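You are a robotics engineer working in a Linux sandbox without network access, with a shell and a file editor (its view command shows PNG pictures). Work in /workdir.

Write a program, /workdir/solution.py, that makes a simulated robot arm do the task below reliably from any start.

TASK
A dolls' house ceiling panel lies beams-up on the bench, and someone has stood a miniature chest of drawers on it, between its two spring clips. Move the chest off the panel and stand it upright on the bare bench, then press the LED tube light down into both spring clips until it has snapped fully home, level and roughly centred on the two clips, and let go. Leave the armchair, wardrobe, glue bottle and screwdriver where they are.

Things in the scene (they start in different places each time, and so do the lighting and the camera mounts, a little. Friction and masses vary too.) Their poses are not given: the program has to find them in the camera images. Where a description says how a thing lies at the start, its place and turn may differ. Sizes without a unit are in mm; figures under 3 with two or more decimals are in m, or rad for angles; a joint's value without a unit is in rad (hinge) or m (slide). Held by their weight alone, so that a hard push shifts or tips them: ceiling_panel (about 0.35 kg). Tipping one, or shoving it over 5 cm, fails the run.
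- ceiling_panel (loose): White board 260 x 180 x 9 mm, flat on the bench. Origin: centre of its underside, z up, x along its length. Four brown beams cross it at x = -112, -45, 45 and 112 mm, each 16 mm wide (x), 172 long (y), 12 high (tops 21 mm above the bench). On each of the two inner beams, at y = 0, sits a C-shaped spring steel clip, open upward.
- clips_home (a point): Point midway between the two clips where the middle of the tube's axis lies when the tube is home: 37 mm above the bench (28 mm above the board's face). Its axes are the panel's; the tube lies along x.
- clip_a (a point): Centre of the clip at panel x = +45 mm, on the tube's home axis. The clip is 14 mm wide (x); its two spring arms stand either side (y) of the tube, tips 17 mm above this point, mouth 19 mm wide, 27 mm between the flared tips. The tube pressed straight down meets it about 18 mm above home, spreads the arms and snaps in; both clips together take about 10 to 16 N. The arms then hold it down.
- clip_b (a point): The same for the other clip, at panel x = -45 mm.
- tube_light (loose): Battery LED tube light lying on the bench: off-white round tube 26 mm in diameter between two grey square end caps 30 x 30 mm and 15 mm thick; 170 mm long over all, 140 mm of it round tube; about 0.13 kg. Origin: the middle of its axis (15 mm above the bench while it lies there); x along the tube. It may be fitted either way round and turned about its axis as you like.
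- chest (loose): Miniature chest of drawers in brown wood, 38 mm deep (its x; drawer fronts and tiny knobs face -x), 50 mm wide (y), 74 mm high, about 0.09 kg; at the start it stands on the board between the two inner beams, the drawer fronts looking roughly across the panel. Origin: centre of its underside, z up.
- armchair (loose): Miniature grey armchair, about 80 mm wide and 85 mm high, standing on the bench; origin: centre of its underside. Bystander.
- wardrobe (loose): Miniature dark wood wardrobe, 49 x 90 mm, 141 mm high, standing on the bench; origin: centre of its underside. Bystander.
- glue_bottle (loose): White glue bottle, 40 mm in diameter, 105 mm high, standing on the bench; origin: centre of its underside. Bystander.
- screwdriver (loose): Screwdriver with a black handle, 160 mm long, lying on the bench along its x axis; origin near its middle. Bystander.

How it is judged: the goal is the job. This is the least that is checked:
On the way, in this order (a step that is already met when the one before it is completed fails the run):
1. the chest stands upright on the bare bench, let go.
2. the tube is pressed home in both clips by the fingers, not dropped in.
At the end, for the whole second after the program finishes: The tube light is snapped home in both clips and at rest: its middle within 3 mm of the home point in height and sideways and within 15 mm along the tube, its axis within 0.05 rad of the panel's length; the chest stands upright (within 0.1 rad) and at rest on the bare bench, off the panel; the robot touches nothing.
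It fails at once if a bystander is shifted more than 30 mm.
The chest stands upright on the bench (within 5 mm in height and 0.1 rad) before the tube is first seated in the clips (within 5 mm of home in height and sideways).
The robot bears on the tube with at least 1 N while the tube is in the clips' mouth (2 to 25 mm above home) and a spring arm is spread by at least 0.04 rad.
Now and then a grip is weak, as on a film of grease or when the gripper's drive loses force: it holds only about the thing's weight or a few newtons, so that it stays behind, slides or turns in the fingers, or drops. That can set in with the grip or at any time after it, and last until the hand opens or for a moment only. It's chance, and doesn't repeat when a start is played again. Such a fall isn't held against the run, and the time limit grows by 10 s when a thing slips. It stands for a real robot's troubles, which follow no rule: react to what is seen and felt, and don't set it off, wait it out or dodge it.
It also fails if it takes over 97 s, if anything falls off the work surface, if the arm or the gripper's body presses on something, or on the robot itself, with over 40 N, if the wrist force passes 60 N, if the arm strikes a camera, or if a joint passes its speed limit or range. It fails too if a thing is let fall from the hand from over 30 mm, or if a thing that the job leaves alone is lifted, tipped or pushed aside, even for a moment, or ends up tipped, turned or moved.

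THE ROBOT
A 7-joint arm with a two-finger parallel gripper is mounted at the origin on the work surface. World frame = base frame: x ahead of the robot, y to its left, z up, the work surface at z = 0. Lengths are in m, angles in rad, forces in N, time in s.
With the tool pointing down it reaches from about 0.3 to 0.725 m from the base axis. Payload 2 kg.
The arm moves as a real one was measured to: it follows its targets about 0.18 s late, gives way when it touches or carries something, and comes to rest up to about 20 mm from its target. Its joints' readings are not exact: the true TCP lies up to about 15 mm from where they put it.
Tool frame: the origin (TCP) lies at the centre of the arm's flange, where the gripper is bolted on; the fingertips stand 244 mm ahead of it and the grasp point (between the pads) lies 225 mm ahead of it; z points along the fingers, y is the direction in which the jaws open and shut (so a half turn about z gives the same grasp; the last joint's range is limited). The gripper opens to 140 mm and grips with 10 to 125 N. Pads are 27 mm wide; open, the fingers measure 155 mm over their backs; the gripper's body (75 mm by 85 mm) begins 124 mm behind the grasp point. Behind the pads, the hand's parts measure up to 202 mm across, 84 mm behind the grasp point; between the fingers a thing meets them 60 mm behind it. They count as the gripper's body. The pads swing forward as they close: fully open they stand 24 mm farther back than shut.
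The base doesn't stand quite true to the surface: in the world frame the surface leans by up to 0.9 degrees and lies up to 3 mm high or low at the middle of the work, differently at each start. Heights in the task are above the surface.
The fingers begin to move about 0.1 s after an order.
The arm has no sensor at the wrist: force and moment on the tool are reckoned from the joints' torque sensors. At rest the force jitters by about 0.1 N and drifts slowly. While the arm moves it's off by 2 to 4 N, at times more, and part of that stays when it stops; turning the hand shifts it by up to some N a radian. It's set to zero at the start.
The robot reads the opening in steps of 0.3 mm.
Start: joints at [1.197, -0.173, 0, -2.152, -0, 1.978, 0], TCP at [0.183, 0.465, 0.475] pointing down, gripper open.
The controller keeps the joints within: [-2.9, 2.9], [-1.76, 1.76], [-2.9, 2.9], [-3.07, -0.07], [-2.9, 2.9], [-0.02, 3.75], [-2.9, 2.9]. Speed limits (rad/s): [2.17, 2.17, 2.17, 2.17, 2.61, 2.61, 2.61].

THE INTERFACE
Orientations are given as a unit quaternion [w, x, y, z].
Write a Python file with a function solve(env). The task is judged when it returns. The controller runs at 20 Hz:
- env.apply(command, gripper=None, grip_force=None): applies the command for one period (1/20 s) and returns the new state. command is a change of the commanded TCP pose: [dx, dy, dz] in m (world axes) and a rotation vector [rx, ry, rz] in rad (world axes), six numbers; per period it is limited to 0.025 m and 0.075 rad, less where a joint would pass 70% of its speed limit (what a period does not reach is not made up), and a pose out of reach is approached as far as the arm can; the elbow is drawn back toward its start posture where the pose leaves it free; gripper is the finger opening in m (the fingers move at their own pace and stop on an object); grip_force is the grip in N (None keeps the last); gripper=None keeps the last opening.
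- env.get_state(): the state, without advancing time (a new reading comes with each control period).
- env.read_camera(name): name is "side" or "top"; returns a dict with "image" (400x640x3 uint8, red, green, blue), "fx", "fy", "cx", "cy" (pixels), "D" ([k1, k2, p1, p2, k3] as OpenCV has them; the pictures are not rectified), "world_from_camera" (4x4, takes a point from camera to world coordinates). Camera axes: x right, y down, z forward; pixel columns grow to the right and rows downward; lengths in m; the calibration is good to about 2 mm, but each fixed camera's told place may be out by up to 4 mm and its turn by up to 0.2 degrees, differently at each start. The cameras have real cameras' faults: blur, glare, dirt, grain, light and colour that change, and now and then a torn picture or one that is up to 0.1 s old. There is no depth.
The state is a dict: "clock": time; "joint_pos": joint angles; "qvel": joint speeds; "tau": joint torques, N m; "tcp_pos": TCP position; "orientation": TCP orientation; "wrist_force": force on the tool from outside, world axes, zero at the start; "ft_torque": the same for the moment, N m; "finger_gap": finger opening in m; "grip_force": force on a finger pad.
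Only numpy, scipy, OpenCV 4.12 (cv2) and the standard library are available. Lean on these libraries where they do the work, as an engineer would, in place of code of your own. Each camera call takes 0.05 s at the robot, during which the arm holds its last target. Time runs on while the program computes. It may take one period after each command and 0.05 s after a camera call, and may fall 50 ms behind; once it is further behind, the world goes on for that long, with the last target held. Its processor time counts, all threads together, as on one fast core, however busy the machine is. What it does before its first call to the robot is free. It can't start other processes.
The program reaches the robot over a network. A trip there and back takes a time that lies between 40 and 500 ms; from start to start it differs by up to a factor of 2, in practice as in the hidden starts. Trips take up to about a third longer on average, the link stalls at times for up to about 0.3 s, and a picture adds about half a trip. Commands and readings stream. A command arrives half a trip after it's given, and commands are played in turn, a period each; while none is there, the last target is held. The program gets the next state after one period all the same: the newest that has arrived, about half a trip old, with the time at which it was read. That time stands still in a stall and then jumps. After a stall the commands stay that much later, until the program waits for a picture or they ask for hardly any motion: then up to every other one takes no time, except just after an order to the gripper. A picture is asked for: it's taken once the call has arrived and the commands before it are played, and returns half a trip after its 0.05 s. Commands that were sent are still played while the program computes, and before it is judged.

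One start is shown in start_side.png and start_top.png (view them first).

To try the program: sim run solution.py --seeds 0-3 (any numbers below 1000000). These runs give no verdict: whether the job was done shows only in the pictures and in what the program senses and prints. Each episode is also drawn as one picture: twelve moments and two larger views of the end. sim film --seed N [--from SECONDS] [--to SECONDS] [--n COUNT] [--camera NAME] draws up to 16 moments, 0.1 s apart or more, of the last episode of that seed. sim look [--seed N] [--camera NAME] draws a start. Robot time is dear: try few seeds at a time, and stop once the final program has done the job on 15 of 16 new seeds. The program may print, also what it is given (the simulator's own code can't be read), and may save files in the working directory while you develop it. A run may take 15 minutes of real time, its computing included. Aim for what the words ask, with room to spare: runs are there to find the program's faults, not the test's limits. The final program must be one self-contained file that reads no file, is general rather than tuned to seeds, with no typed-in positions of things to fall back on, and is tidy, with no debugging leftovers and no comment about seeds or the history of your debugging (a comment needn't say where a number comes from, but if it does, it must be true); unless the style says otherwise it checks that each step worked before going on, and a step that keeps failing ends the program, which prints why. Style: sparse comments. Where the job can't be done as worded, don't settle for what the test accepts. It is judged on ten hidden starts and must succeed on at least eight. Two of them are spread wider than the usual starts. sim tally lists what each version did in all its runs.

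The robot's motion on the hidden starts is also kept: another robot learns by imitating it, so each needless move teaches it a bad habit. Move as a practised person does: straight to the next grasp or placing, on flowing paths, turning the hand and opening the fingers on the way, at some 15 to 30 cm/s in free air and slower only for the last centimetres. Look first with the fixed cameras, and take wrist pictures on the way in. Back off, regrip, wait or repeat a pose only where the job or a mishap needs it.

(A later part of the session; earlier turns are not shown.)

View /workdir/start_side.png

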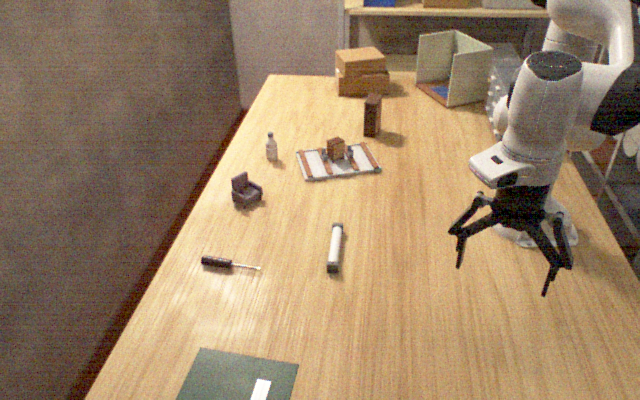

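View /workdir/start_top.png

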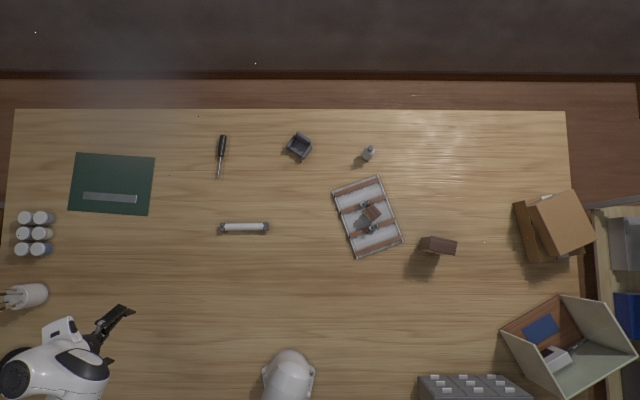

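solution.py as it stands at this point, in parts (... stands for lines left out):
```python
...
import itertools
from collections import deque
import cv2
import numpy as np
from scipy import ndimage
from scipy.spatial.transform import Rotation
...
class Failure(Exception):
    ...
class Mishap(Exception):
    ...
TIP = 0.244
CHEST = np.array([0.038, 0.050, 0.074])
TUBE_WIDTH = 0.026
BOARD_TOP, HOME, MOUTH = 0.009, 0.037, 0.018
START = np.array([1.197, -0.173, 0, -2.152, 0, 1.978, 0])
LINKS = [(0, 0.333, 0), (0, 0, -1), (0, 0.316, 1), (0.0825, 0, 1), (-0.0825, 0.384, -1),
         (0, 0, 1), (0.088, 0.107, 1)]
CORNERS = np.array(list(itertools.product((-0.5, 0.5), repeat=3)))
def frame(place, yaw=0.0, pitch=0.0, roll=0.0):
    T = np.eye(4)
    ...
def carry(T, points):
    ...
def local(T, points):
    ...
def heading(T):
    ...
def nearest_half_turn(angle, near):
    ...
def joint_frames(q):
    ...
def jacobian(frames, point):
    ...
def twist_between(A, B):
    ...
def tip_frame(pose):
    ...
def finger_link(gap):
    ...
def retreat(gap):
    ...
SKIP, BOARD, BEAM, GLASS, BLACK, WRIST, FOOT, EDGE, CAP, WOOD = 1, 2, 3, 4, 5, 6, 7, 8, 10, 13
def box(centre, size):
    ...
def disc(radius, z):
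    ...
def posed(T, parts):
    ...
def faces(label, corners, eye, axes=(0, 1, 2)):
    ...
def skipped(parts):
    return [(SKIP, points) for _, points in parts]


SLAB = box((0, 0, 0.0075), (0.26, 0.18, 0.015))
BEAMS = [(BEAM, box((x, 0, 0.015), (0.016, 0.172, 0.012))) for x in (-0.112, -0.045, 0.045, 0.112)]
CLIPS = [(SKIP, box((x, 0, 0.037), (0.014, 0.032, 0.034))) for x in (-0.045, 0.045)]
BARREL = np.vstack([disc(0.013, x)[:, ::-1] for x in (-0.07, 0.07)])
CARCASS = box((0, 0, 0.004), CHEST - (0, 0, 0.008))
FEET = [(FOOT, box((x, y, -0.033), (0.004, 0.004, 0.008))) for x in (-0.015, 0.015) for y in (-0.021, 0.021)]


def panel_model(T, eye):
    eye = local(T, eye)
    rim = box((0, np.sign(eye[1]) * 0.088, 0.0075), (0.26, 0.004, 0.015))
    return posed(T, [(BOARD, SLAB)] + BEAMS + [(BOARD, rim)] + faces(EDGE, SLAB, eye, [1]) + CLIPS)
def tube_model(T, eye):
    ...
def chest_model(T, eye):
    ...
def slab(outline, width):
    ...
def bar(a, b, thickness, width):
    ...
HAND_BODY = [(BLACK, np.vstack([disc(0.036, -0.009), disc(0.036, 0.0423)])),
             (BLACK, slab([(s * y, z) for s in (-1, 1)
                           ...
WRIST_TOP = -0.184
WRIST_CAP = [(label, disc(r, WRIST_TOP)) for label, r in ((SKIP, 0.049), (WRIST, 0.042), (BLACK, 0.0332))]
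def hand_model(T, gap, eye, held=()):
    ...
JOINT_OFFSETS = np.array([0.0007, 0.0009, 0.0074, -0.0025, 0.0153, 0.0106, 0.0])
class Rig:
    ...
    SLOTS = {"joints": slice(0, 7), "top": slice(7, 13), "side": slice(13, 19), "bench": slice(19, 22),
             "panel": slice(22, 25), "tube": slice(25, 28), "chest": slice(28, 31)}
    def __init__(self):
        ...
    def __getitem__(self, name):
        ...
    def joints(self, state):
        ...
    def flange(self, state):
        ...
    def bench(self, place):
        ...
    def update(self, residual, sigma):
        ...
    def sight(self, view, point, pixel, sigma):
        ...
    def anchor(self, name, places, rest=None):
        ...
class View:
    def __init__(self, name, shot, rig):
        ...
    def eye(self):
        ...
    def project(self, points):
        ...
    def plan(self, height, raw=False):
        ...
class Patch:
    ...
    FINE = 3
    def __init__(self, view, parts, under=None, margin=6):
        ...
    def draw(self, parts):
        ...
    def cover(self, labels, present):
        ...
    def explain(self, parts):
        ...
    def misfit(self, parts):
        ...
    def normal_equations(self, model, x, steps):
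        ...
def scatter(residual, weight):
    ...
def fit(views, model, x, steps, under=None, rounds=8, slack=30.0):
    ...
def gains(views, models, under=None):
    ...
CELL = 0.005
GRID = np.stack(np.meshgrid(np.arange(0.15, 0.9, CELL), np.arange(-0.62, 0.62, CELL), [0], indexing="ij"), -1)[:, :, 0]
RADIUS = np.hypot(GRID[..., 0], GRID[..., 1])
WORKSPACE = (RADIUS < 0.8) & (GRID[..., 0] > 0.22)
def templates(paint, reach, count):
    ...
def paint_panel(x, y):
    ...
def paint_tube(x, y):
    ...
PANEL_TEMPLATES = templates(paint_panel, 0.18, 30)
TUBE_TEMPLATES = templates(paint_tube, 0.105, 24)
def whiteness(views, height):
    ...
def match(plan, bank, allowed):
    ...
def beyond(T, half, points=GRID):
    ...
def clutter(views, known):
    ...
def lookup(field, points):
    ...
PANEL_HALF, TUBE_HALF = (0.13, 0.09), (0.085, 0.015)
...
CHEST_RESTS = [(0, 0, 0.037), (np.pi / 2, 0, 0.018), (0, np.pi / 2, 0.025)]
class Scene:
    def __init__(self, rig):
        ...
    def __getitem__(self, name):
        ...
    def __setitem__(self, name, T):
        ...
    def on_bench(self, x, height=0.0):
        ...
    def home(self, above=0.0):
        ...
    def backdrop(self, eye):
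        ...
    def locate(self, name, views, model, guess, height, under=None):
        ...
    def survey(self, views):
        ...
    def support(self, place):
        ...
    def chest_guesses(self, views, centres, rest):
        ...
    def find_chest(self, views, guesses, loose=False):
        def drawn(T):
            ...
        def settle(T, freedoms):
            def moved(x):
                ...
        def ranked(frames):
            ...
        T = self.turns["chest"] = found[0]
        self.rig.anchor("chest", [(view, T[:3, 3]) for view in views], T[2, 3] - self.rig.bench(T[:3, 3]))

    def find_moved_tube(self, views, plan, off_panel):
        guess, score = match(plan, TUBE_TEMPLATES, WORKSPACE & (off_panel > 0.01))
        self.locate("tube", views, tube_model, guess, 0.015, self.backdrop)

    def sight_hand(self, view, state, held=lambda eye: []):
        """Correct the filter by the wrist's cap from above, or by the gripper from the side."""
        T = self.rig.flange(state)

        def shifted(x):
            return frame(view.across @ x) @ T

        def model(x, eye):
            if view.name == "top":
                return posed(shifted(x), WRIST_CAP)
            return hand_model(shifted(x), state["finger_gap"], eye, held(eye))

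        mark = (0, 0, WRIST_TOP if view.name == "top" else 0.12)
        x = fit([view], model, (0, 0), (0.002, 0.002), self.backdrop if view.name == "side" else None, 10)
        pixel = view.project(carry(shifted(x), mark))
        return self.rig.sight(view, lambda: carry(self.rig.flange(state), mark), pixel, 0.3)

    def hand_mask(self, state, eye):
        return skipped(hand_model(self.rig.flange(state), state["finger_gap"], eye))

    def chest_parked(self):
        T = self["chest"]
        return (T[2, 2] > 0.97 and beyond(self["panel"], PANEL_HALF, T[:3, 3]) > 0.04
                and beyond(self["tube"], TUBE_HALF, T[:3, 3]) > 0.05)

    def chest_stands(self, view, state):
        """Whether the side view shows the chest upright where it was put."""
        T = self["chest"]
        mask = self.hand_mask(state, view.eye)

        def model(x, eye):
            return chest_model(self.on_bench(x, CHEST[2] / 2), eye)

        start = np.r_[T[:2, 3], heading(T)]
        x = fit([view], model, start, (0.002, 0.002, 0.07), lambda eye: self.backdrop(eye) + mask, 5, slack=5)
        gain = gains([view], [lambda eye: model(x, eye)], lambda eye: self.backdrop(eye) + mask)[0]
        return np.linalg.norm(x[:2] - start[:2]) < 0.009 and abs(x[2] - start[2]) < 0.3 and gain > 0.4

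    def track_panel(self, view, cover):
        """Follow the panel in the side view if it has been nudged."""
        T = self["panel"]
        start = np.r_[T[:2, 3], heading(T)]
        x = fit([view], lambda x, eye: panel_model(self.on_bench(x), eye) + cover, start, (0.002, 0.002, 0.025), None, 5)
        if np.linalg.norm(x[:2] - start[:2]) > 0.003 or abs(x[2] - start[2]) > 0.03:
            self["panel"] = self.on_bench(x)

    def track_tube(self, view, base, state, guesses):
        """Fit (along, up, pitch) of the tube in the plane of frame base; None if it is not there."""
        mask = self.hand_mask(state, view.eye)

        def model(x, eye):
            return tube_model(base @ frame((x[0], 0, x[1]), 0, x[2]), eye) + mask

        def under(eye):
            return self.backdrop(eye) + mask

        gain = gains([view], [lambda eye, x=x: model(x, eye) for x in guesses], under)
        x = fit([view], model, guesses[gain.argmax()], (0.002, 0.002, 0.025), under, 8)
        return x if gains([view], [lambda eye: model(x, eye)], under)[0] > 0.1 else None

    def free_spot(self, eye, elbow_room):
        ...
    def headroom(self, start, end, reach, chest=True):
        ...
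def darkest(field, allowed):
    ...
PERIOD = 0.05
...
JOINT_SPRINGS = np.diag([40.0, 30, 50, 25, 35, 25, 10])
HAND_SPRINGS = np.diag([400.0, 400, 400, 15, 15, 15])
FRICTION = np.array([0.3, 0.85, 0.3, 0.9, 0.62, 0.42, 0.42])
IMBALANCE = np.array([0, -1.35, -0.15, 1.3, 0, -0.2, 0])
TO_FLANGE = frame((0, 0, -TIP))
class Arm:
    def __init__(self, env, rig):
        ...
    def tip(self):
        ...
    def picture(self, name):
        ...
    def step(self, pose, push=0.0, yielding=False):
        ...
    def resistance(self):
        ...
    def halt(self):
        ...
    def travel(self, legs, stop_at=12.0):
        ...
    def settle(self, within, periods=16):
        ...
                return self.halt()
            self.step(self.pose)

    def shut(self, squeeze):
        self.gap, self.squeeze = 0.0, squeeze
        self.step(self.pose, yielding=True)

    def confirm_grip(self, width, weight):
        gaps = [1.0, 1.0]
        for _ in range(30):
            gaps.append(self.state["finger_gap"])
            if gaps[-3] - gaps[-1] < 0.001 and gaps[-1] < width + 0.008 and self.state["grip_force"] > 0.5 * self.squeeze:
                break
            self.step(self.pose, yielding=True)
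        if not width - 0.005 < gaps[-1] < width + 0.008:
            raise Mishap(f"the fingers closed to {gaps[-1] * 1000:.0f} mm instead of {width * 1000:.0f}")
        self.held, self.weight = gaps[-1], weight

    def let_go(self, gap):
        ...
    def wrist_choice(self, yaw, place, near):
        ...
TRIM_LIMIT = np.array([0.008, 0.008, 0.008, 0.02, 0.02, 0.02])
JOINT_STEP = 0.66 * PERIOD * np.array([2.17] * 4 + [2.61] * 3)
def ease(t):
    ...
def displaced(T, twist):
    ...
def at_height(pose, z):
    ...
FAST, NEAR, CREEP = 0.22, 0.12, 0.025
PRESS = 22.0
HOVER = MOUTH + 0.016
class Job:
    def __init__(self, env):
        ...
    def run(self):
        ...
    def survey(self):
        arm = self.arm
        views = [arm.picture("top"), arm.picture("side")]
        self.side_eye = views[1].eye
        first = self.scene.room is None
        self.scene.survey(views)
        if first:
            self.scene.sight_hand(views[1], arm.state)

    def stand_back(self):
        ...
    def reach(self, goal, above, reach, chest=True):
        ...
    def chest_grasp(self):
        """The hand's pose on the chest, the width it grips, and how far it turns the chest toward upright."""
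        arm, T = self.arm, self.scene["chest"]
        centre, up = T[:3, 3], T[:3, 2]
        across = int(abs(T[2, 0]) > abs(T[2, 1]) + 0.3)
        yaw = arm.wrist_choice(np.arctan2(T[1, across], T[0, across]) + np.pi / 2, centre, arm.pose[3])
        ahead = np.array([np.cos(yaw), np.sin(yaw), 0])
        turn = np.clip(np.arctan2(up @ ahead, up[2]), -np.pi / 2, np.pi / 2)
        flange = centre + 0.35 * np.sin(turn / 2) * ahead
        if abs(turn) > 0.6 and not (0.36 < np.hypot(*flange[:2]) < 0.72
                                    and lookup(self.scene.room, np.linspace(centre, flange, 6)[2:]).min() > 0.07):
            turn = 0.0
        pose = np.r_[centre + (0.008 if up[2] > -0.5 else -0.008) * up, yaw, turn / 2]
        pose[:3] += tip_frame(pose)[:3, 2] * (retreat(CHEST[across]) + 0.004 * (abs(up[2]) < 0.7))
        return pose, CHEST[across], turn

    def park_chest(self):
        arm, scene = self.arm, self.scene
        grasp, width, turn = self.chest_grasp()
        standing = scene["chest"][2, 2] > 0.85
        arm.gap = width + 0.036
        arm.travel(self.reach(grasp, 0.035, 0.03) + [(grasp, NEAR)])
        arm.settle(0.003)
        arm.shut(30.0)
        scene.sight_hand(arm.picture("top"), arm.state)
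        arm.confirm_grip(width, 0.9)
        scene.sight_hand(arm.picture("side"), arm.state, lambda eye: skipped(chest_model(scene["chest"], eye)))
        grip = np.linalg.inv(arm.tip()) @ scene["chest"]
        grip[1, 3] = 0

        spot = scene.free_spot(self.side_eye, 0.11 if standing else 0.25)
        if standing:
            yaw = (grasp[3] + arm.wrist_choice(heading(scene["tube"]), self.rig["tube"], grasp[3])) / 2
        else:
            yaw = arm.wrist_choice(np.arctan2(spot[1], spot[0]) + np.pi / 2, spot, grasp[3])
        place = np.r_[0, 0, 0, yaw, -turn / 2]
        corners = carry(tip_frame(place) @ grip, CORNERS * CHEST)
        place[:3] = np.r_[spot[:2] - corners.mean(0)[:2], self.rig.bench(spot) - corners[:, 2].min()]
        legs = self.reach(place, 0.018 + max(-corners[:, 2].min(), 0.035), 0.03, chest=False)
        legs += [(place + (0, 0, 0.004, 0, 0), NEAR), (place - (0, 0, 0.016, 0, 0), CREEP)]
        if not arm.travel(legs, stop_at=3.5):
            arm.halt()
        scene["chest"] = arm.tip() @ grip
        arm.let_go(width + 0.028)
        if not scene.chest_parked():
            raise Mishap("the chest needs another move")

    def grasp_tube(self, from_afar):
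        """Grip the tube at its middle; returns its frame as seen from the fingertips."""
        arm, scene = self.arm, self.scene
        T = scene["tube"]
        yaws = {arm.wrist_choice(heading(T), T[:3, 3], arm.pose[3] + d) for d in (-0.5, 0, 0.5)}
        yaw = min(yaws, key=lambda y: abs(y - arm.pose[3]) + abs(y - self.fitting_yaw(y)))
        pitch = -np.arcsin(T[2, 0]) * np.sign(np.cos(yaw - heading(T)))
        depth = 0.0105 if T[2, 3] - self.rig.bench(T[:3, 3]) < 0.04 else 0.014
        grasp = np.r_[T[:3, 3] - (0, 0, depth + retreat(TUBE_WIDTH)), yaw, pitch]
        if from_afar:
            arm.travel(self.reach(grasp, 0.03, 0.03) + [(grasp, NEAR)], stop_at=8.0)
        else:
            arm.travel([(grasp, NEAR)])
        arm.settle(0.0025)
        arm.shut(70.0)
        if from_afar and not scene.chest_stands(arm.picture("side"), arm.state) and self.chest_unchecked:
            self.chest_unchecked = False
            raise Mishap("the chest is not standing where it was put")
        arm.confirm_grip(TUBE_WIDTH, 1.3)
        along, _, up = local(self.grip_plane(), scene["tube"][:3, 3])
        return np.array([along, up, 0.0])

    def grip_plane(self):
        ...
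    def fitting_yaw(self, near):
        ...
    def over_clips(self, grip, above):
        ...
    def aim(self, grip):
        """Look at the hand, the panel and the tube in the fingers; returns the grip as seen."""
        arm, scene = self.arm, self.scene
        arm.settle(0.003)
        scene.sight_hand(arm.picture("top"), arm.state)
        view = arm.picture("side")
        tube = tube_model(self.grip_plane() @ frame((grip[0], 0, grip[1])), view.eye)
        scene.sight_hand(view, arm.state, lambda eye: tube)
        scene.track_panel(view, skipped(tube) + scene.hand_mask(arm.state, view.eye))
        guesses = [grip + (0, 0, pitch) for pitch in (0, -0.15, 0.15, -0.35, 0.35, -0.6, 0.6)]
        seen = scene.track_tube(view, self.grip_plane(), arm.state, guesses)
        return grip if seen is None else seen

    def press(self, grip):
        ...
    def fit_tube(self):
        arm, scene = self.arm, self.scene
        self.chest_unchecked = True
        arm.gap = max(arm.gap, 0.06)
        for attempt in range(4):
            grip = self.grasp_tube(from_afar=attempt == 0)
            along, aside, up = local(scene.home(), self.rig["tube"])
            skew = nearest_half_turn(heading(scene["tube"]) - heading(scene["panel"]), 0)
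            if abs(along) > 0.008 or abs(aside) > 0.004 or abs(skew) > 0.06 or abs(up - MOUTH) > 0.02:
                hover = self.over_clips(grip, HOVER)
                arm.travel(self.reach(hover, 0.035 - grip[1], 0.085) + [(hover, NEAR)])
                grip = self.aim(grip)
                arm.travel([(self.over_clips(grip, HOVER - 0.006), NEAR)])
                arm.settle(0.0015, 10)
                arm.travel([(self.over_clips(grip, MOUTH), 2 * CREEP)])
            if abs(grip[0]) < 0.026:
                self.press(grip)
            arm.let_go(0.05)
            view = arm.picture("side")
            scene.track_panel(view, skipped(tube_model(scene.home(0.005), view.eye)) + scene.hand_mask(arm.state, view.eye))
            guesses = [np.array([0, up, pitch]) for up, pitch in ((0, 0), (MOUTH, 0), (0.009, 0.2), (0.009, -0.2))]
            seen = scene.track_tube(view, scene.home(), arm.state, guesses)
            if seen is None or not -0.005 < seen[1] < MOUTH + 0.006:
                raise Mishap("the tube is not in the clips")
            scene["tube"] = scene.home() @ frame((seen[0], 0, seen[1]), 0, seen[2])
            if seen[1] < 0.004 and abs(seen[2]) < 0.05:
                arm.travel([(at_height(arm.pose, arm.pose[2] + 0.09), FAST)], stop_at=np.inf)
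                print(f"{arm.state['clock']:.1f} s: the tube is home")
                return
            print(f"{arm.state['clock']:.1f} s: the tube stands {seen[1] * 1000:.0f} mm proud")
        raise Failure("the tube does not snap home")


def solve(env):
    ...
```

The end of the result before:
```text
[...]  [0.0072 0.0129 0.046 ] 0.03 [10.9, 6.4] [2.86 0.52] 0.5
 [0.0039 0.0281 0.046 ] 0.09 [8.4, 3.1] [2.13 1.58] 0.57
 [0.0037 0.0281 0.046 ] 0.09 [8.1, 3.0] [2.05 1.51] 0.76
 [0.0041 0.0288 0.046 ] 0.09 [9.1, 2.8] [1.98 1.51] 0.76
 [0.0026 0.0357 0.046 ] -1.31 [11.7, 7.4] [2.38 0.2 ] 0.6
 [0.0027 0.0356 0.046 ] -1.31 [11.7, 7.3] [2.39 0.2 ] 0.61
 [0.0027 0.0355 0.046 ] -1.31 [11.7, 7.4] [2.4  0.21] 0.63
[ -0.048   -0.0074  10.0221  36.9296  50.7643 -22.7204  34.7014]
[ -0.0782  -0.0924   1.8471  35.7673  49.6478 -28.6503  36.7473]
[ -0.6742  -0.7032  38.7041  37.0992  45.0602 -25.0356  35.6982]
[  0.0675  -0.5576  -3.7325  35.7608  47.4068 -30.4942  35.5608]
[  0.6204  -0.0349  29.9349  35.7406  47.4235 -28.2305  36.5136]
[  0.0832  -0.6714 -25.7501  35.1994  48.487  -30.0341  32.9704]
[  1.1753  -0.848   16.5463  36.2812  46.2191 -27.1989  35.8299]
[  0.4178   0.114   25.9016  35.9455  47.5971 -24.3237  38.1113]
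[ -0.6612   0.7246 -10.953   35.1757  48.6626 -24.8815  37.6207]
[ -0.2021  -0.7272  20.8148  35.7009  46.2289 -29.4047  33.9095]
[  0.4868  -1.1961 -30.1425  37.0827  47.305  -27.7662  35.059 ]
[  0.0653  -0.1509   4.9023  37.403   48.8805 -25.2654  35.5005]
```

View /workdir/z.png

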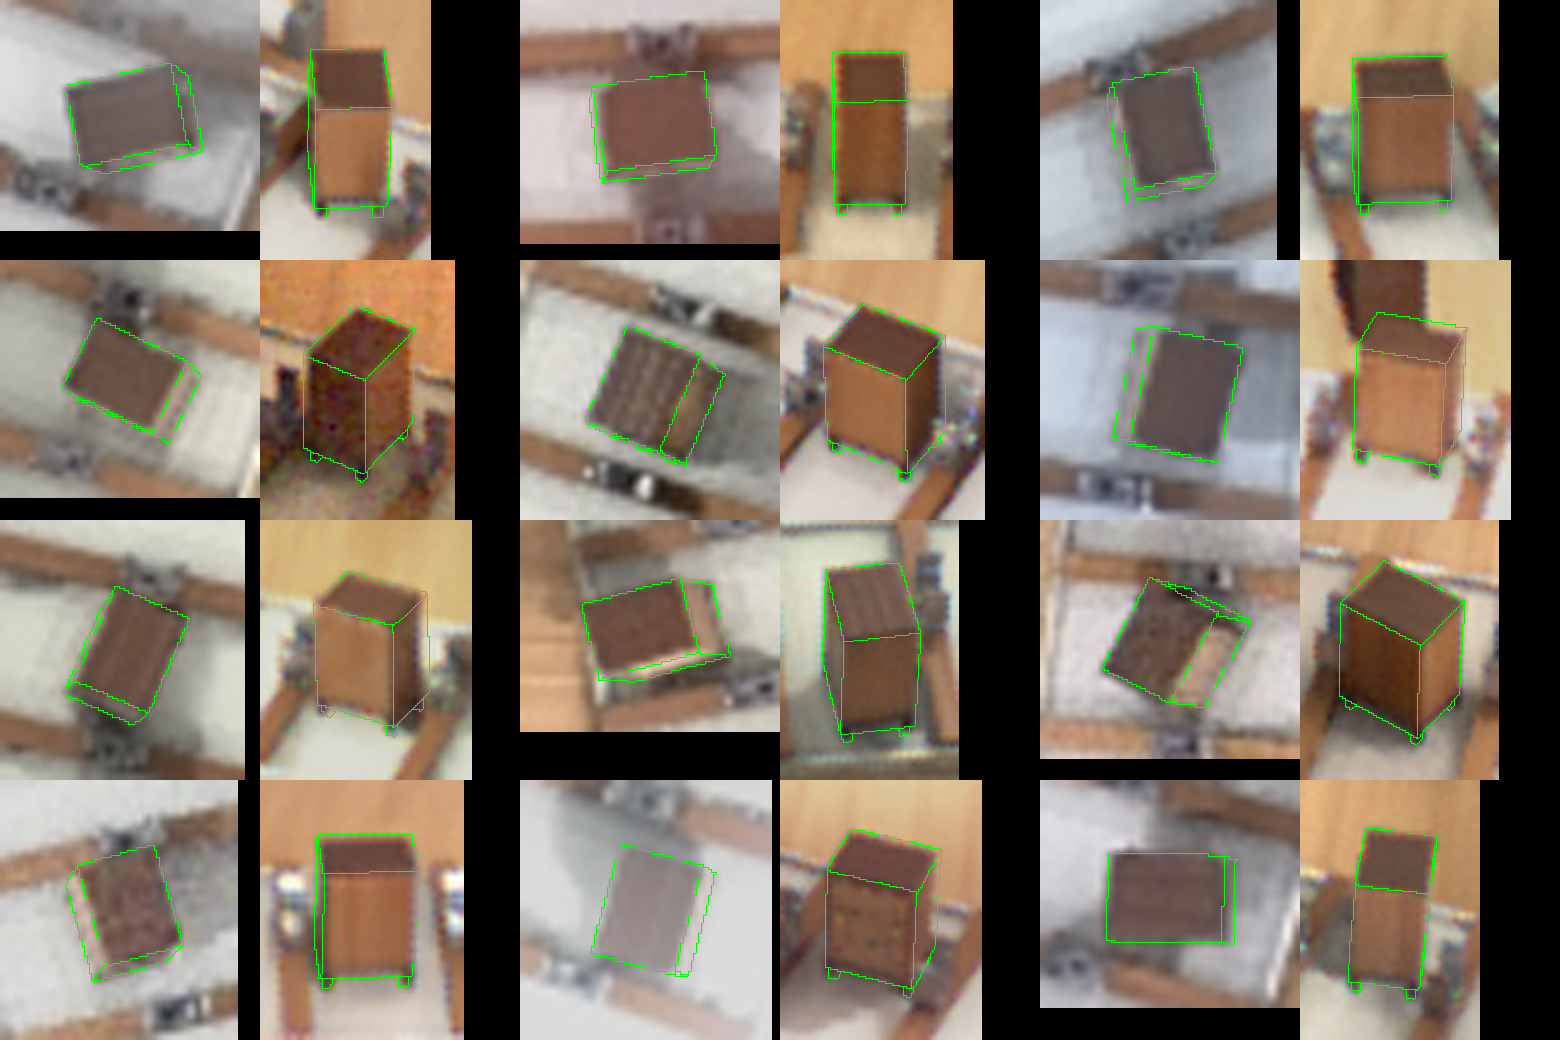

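```bash
cd /workdir; python3 - <<'E'
s=open('part2.py').read()
s=s.replace('''        across = int(abs(T[2, 0]) > abs(T[2, 1]) + 0.3)
''','''        across = np.argmin(3 * abs(T[2, :2]) + abs(self.scene["panel"][:3, 0] @ T[:3, :2]))
''').replace("centre + (0.008 if up[2] > -0.5 else -0.008) * up","centre + (0.011 if up[2] > -0.5 else -0.011) * up")
s=s.replace('''scene.track_panel(view, skipped(tube) + scene.hand_mask(arm.state, view.eye))''','scene.track_panel(view, arm.state, tube)')
s=s.replace('''scene.track_panel(view, skipped(tube_model(scene.home(0.005), view.eye)) + scene.hand_mask(arm.state, view.eye))''','scene.track_panel(view, arm.state, tube_model(scene.home(0.005), view.eye))')
s=s.replace('''    def track_panel(self, view, cover):
        """Follow the panel in the side view if it has been nudged."""
''','''    def track_panel(self, view, state, tube):
        """Follow the panel in the side view if it has been nudged."""
        cover = skipped(tube + chest_model(self["chest"], view.eye)) + self.hand_mask(state, view.eye)
''')
open('part2.py','w').write(s)
s=open('part1.py').read()
s=s.replace("CARCASS = box((0, 0, 0.004), CHEST - (0, 0, 0.008))","CARCASS = box((0, 0, 0.0045), (0.036, 0.048, 0.064))").replace("(x, y, -0.033), (0.004, 0.004, 0.008)","(x, y, -0.032), (0.004, 0.004, 0.01)")
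open('part1.py','w').write(s)
E
cat > devtail.py <<'E'


import pickle as _pk, os as _os, time as _tm
np.set_printoptions(suppress=True,linewidth=200,precision=4)
LOG={'steps':[],'pics':[],'ev':[],'draw':[]}
_J=[]
def _now(): return _J[0].arm.state['clock'] if _J else 0
def _ev(*a): LOG['ev'].append((round(_now(),2),)+a)
def _wrap(cls,name,show=lambda self,a,r:r):
    f=getattr(cls,name)
    def g(self,*a,**k):
        t=_tm.process_time();t0=_now();r=f(self,*a,**k);_ev(name,'from',round(t0,2),'cpu',round(_tm.process_time()-t,2),show(self,a,r));return r
    setattr(cls,name,g)
_step=Arm.step
def _s(self,pose,push=0.,yielding=False):
    try:_step(self,pose,push,yielding)
    finally:LOG['steps'].append((self.state,np.array(pose),self.tip(),push,self.trim.copy(),self.gap))
Arm.step=_s
_pic=Arm.picture
def _p(self,name):
    v=_pic(self,name);LOG['pics'].append((name,v.shot,self.state));return v
Arm.picture=_p
_fit=fit
def fit(views,model,x,*a,**k):
    r=_fit(views,model,x,*a,**k)
    for v in views:
        n=[i for i,p in enumerate(LOG['pics']) if p[1] is v.shot]
        if n: LOG['draw'].append((n[0],v.rig.x.copy(),model(r,v.eye),np.array(x),r))
    return r
_miss=lambda s,a,r:(r,(twist_between(tip_frame(s.pose),s.tip())*1e3).round(1))
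for n in('travel','settle','let_go'):_wrap(Arm,n,_miss)
_wrap(Arm,'confirm_grip',lambda s,a,r:(s.held,s.state['grip_force']))
_wrap(Scene,'sight_hand',lambda s,a,r:(a[0].name,r,(LOG['draw'][-1][4]*1e3).round(1)))
_wrap(Scene,'chest_stands',lambda s,a,r:(r,LOG['draw'][-1][4]-LOG['draw'][-1][3]))
_wrap(Scene,'track_panel',lambda s,a,r:(LOG['draw'][-1][4]-LOG['draw'][-1][3]))
_wrap(Scene,'track_tube');_wrap(Job,'grasp_tube');_wrap(Job,'press');_wrap(Scene,'free_spot')
_wrap(Scene,'survey',lambda s,a,r:[(n,s[n][:3,3],round(heading(s[n]),2),s[n][2,:3].round(2)) for n in('panel','tube','chest')])
def solve(env):
    j=Job(env);_J.append(j)
    try: j.run()
    except Failure as e: print('giving up',e)
    finally:
        for n in('side',): j.arm.picture(n)
        LOG['scene']=(j.rig.x,j.scene.turns)
        key='%d'%(abs(LOG['pics'][0][1]['world_from_camera'][0,3])*1e5)
        _pk.dump(LOG,open(f'data/r{key}.pkl','wb'));print('log',key)
        if VERBOSE:
            for e in LOG['ev']: print(*e)
E
cat > mk.sh <<'E'
cat part1.py part2.py > solution.py; (cat solution.py; echo "VERBOSE=${V:-1}"; cat devtail.py; cat ${1:-/dev/null}) > dev.py
E
sh mk.sh; sim run dev.py --seeds 1-2
```

```text
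seed 1: ran (18.69 s, 0.62 s of it while the program computed)
  peaks (forces smoothed over 0.04 s; joint_speed as a share of its limit): {'wrist_N': 26.15, 'joint_speed': 0.48}
  printed:
    17.2 s: the tube is home
    log 42585
    0.25 survey from 0.25 cpu 0.62 [('panel', array([ 0.5692, -0.1863, -0.0006]), np.float64(0.34), array([0., 0., 1.])), ('tube', array([0.4035, 0.1984, 0.0177]), np.float64(2.81), array([-0.,  0.,  1.])), ('chest', array([ 0.5768, -0.1912,  0.0454]), np.float64(1.76), array([0., 0., 1.]))]
    0.25 sight_hand from 0.25 cpu 0.07 ('side', True, array([0.4, 2.1]))
    4.56 travel from 0.25 cpu 0.15 (False, array([ 0. ,  0.8, 17.2,  0.1,  1.1, -3. ]))
    4.65 settle from 4.56 cpu 0.01 (None, array([-0.9,  0.9,  0.8, -2.2,  6.8, -2.1]))
    4.88 sight_hand from 4.88 cpu 0.02 ('top', True, array([-3.5,  1.8]))
    5.12 confirm_grip from 4.88 cpu 0.01 (0.037107, 31.58222258090973)
    5.28 sight_hand from 5.28 cpu 0.02 ('side', True, array([0.2, 0.1]))
    5.28 free_spot from 5.28 cpu 0.01 [ 0.515 -0.035  0.   ]
    7.13 travel from 5.28 cpu 0.07 (True, array([-0.6, -5.3,  0. , -5. , -3.5, -4.9]))
    7.38 let_go from 7.13 cpu 0.01 (None, array([-0.3, -4.5, -0.2, -4.3, -4.1, -3.4]))
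    9.43 travel from 7.38 cpu 0.1 (False, array([-1.1, -4.7,  4.7, -1.2,  2.5, -3.6]))
    10.22 settle from 9.43 cpu 0.03 (None, array([ 3.5,  0.9,  0.6,  2.7, -1.8,  1.8]))
    10.43 chest_stands from 10.43 cpu 0.02 (np.True_, array([0.0021, 0.0029, 0.0646]))
    10.72 confirm_grip from 10.43 cpu 0.01 (0.021483000000000002, 72.01844818890095)
    10.72 grasp_tube from 7.38 cpu 0.17 [-0.0034  0.0096  0.    ]
    13.32 travel from 10.72 cpu 0.1 (False, array([-1.4, -1.8, 16.8,  0.8, -0.4, -5. ]))
    13.43 settle from 13.32 cpu 0.0 (None, array([-1.7,  1.2,  1.1,  0.1,  5.1,  0.2]))
    13.57 sight_hand from 13.57 cpu 0.01 ('top', True, array([0.7, 0.3]))
    13.7 sight_hand from 13.7 cpu 0.04 ('side', True, array([1.1, 0.5]))
    13.7 track_panel from 13.7 cpu 0.04 [ 0.0006 -0.0004 -0.0053]
    13.7 track_tube from 13.7 cpu 0.1 [-0.0026  0.0077  0.0138]
    14.01 travel from 13.7 cpu 0.01 (False, array([ 1.1,  1.9, -1.3, -2.6, 16. ,  1.5]))
    14.26 settle from 14.01 cpu 0.01 (None, array([ 0.5,  0.6, -0.9,  1.8,  7.1, -2.9]))
    14.51 travel from 14.26 cpu 0.01 (False, array([ 1.1,  1.6,  8.7,  5.9,  1.5, -3.7]))
    16.01 press from 14.51 cpu 0.06 None
    16.26 let_go from 16.01 cpu 0.01 (None, array([ 0.5,  1.5,  0.4, 11.1,  1.5,  6.8]))
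    16.43 track_panel from 16.43 cpu 0.1 [-0.0015  0.0044  0.0054]
    16.43 track_tube from 16.43 cpu 0.06 [0.0001 0.002  0.019 ]
    17.23 travel from 16.43 cpu 0.03 (False, array([ 3.6,  1. , -3.4,  0.8, -4.6,  3.8]))
seed 2: ran (21.5 s, 0.92 s of it while the program computed)
  peaks (forces smoothed over 0.04 s; joint_speed as a share of its limit): {'wrist_N': 29.72, 'joint_speed': 0.44}
  printed:
    15.7 s: the tube stands 4 mm proud
    20.0 s: the tube is home
    log 41393
    0.29 survey from 0.29 cpu 0.57 [('panel', array([ 0.5894,  0.1842, -0.0004]), np.float64(2.84), array([0., 0., 1.])), ('tube', array([ 0.5392, -0.1753,  0.0139]), np.float64(1.54), array([-0.,  0.,  1.])), ('chest', array([0.5872, 0.1829, 0.0456]), np.float64(1.23), array([0., 0., 1.]))]
    0.29 sight_hand from 0.29 cpu 0.13 ('side', True, array([-4.5,  1.7]))
    3.4 travel from 0.29 cpu 0.11 (False, array([ 0.9, -1.7, 18.6, -4.6, -0.4,  2.2]))
    3.5 settle from 3.4 cpu 0.0 (None, array([-0.5, -0.4,  0.7, -7.5,  3.4,  4. ]))
    3.73 sight_hand from 3.73 cpu 0.02 ('top', True, array([-0.4, -2.5]))
    3.97 confirm_grip from 3.73 cpu 0.01 (0.037107, 32.081347703933716)
    4.14 sight_hand from 4.14 cpu 0.05 ('side', True, array([-2.3,  0.7]))
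    4.14 free_spot from 4.14 cpu 0.01 [0.415 0.    0.   ]
    6.38 travel from 4.14 cpu 0.09 (True, array([ 1. ,  3.9,  0. ,  1.6, -3.9, -4. ]))
    6.64 let_go from 6.38 cpu 0.01 (None, array([ 1.5,  3.8,  0. ,  3. , -5.1, -2.7]))
    8.53 travel from 6.64 cpu 0.09 (False, array([-1.2,  1.6,  5.4, -3.9, 13.7,  0.3]))
    8.58 settle from 8.53 cpu 0.0 (None, array([-1.3,  1.8, -0.3, -3.9, 14.6,  0. ]))
    8.81 chest_stands from 8.81 cpu 0.02 (np.True_, array([0.    , 0.0029, 0.0344]))
    9.11 confirm_grip from 8.81 cpu 0.01 (0.022041, 69.85767915844917)
    9.11 grasp_tube from 6.64 cpu 0.14 [0.0009 0.0145 0.    ]
    11.31 travel from 9.11 cpu 0.09 (False, array([-1.7,  6.8, 16. ,  7.5, -1.6, -9.8]))
    12.12 settle from 11.31 cpu 0.04 (None, array([ 2.4, -0.9, -4.3, -6.7,  0.4,  7.6]))
    12.37 sight_hand from 12.37 cpu 0.01 ('top', True, array([ 0.6, -0.5]))
    12.53 sight_hand from 12.53 cpu 0.05 ('side', True, array([-0.1,  0.4]))
    12.53 track_panel from 12.53 cpu 0.08 [ 0.0002 -0.0006  0.0046]
    12.53 track_tube from 12.53 cpu 0.1 [0.0005 0.0131 0.0169]
    12.87 travel from 12.53 cpu 0.01 (False, array([ 2.9, -0.2,  2.7,  0.7, 13.2,  2.2]))
    13.36 settle from 12.87 cpu 0.02 (None, array([ 1.3, -0.1, -2. , -3.6,  1.3,  7.7]))
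    13.62 travel from 13.36 cpu 0.01 (False, array([ 1.5, -1.5,  8.6, -5.2, -1.5,  5.7]))
    15.26 press from 13.62 cpu 0.07 None
    15.52 let_go from 15.26 cpu 0.01 (None, array([ 0.4, -0.7,  0.3, -9.6, -1.8,  1.8]))
    15.69 track_panel from 15.69 cpu 0.18 [-0.0014 -0.002   0.0045]
    15.69 track_tube from 15.69 cpu 0.12 [ 0.0017  0.004  -0.0169]
    16.09 travel from 15.69 cpu 0.01 (False, array([  0.4,  -4.6,  -3. , -19.4, -33.7,  -1.6]))
    16.33 settle from 16.09 cpu 0.01 (None, array([-1.2,  1. ,  1.4, -1.8, -4.5,  0.6]))
    16.79 confirm_grip from 16.39 cpu 0.02 (0.021483000000000002, 71.33144125342369)
    16.79 grasp_tube from 15.69 cpu 0.04 [-0.0004  0.0129  0.    ]
    18.54 press from 16.79 cpu 0.07 None
    18.84 let_go from 18.54 cpu 0.01 (None, array([ 0.2,  0.1,  0.4, -0.6,  8.6,  1.6]))
    19.18 track_panel from 19.18 cpu 0.08 [-0.0004  0.0002  0.0033]
    19.18 track_tube from 19.18 cpu 0.11 [ 0.0003  0.0014 -0.0183]
    20.0 travel from 19.18 cpu 0.03 (False, array([ 3.9,  0.2, -7.1,  0.5, -5.9, -0.6]))
seed 1 drawn, picture: /workdir/pics/film_16_1.png
seed 2 drawn, picture: /workdir/pics/film_16_2.png
2 run
```

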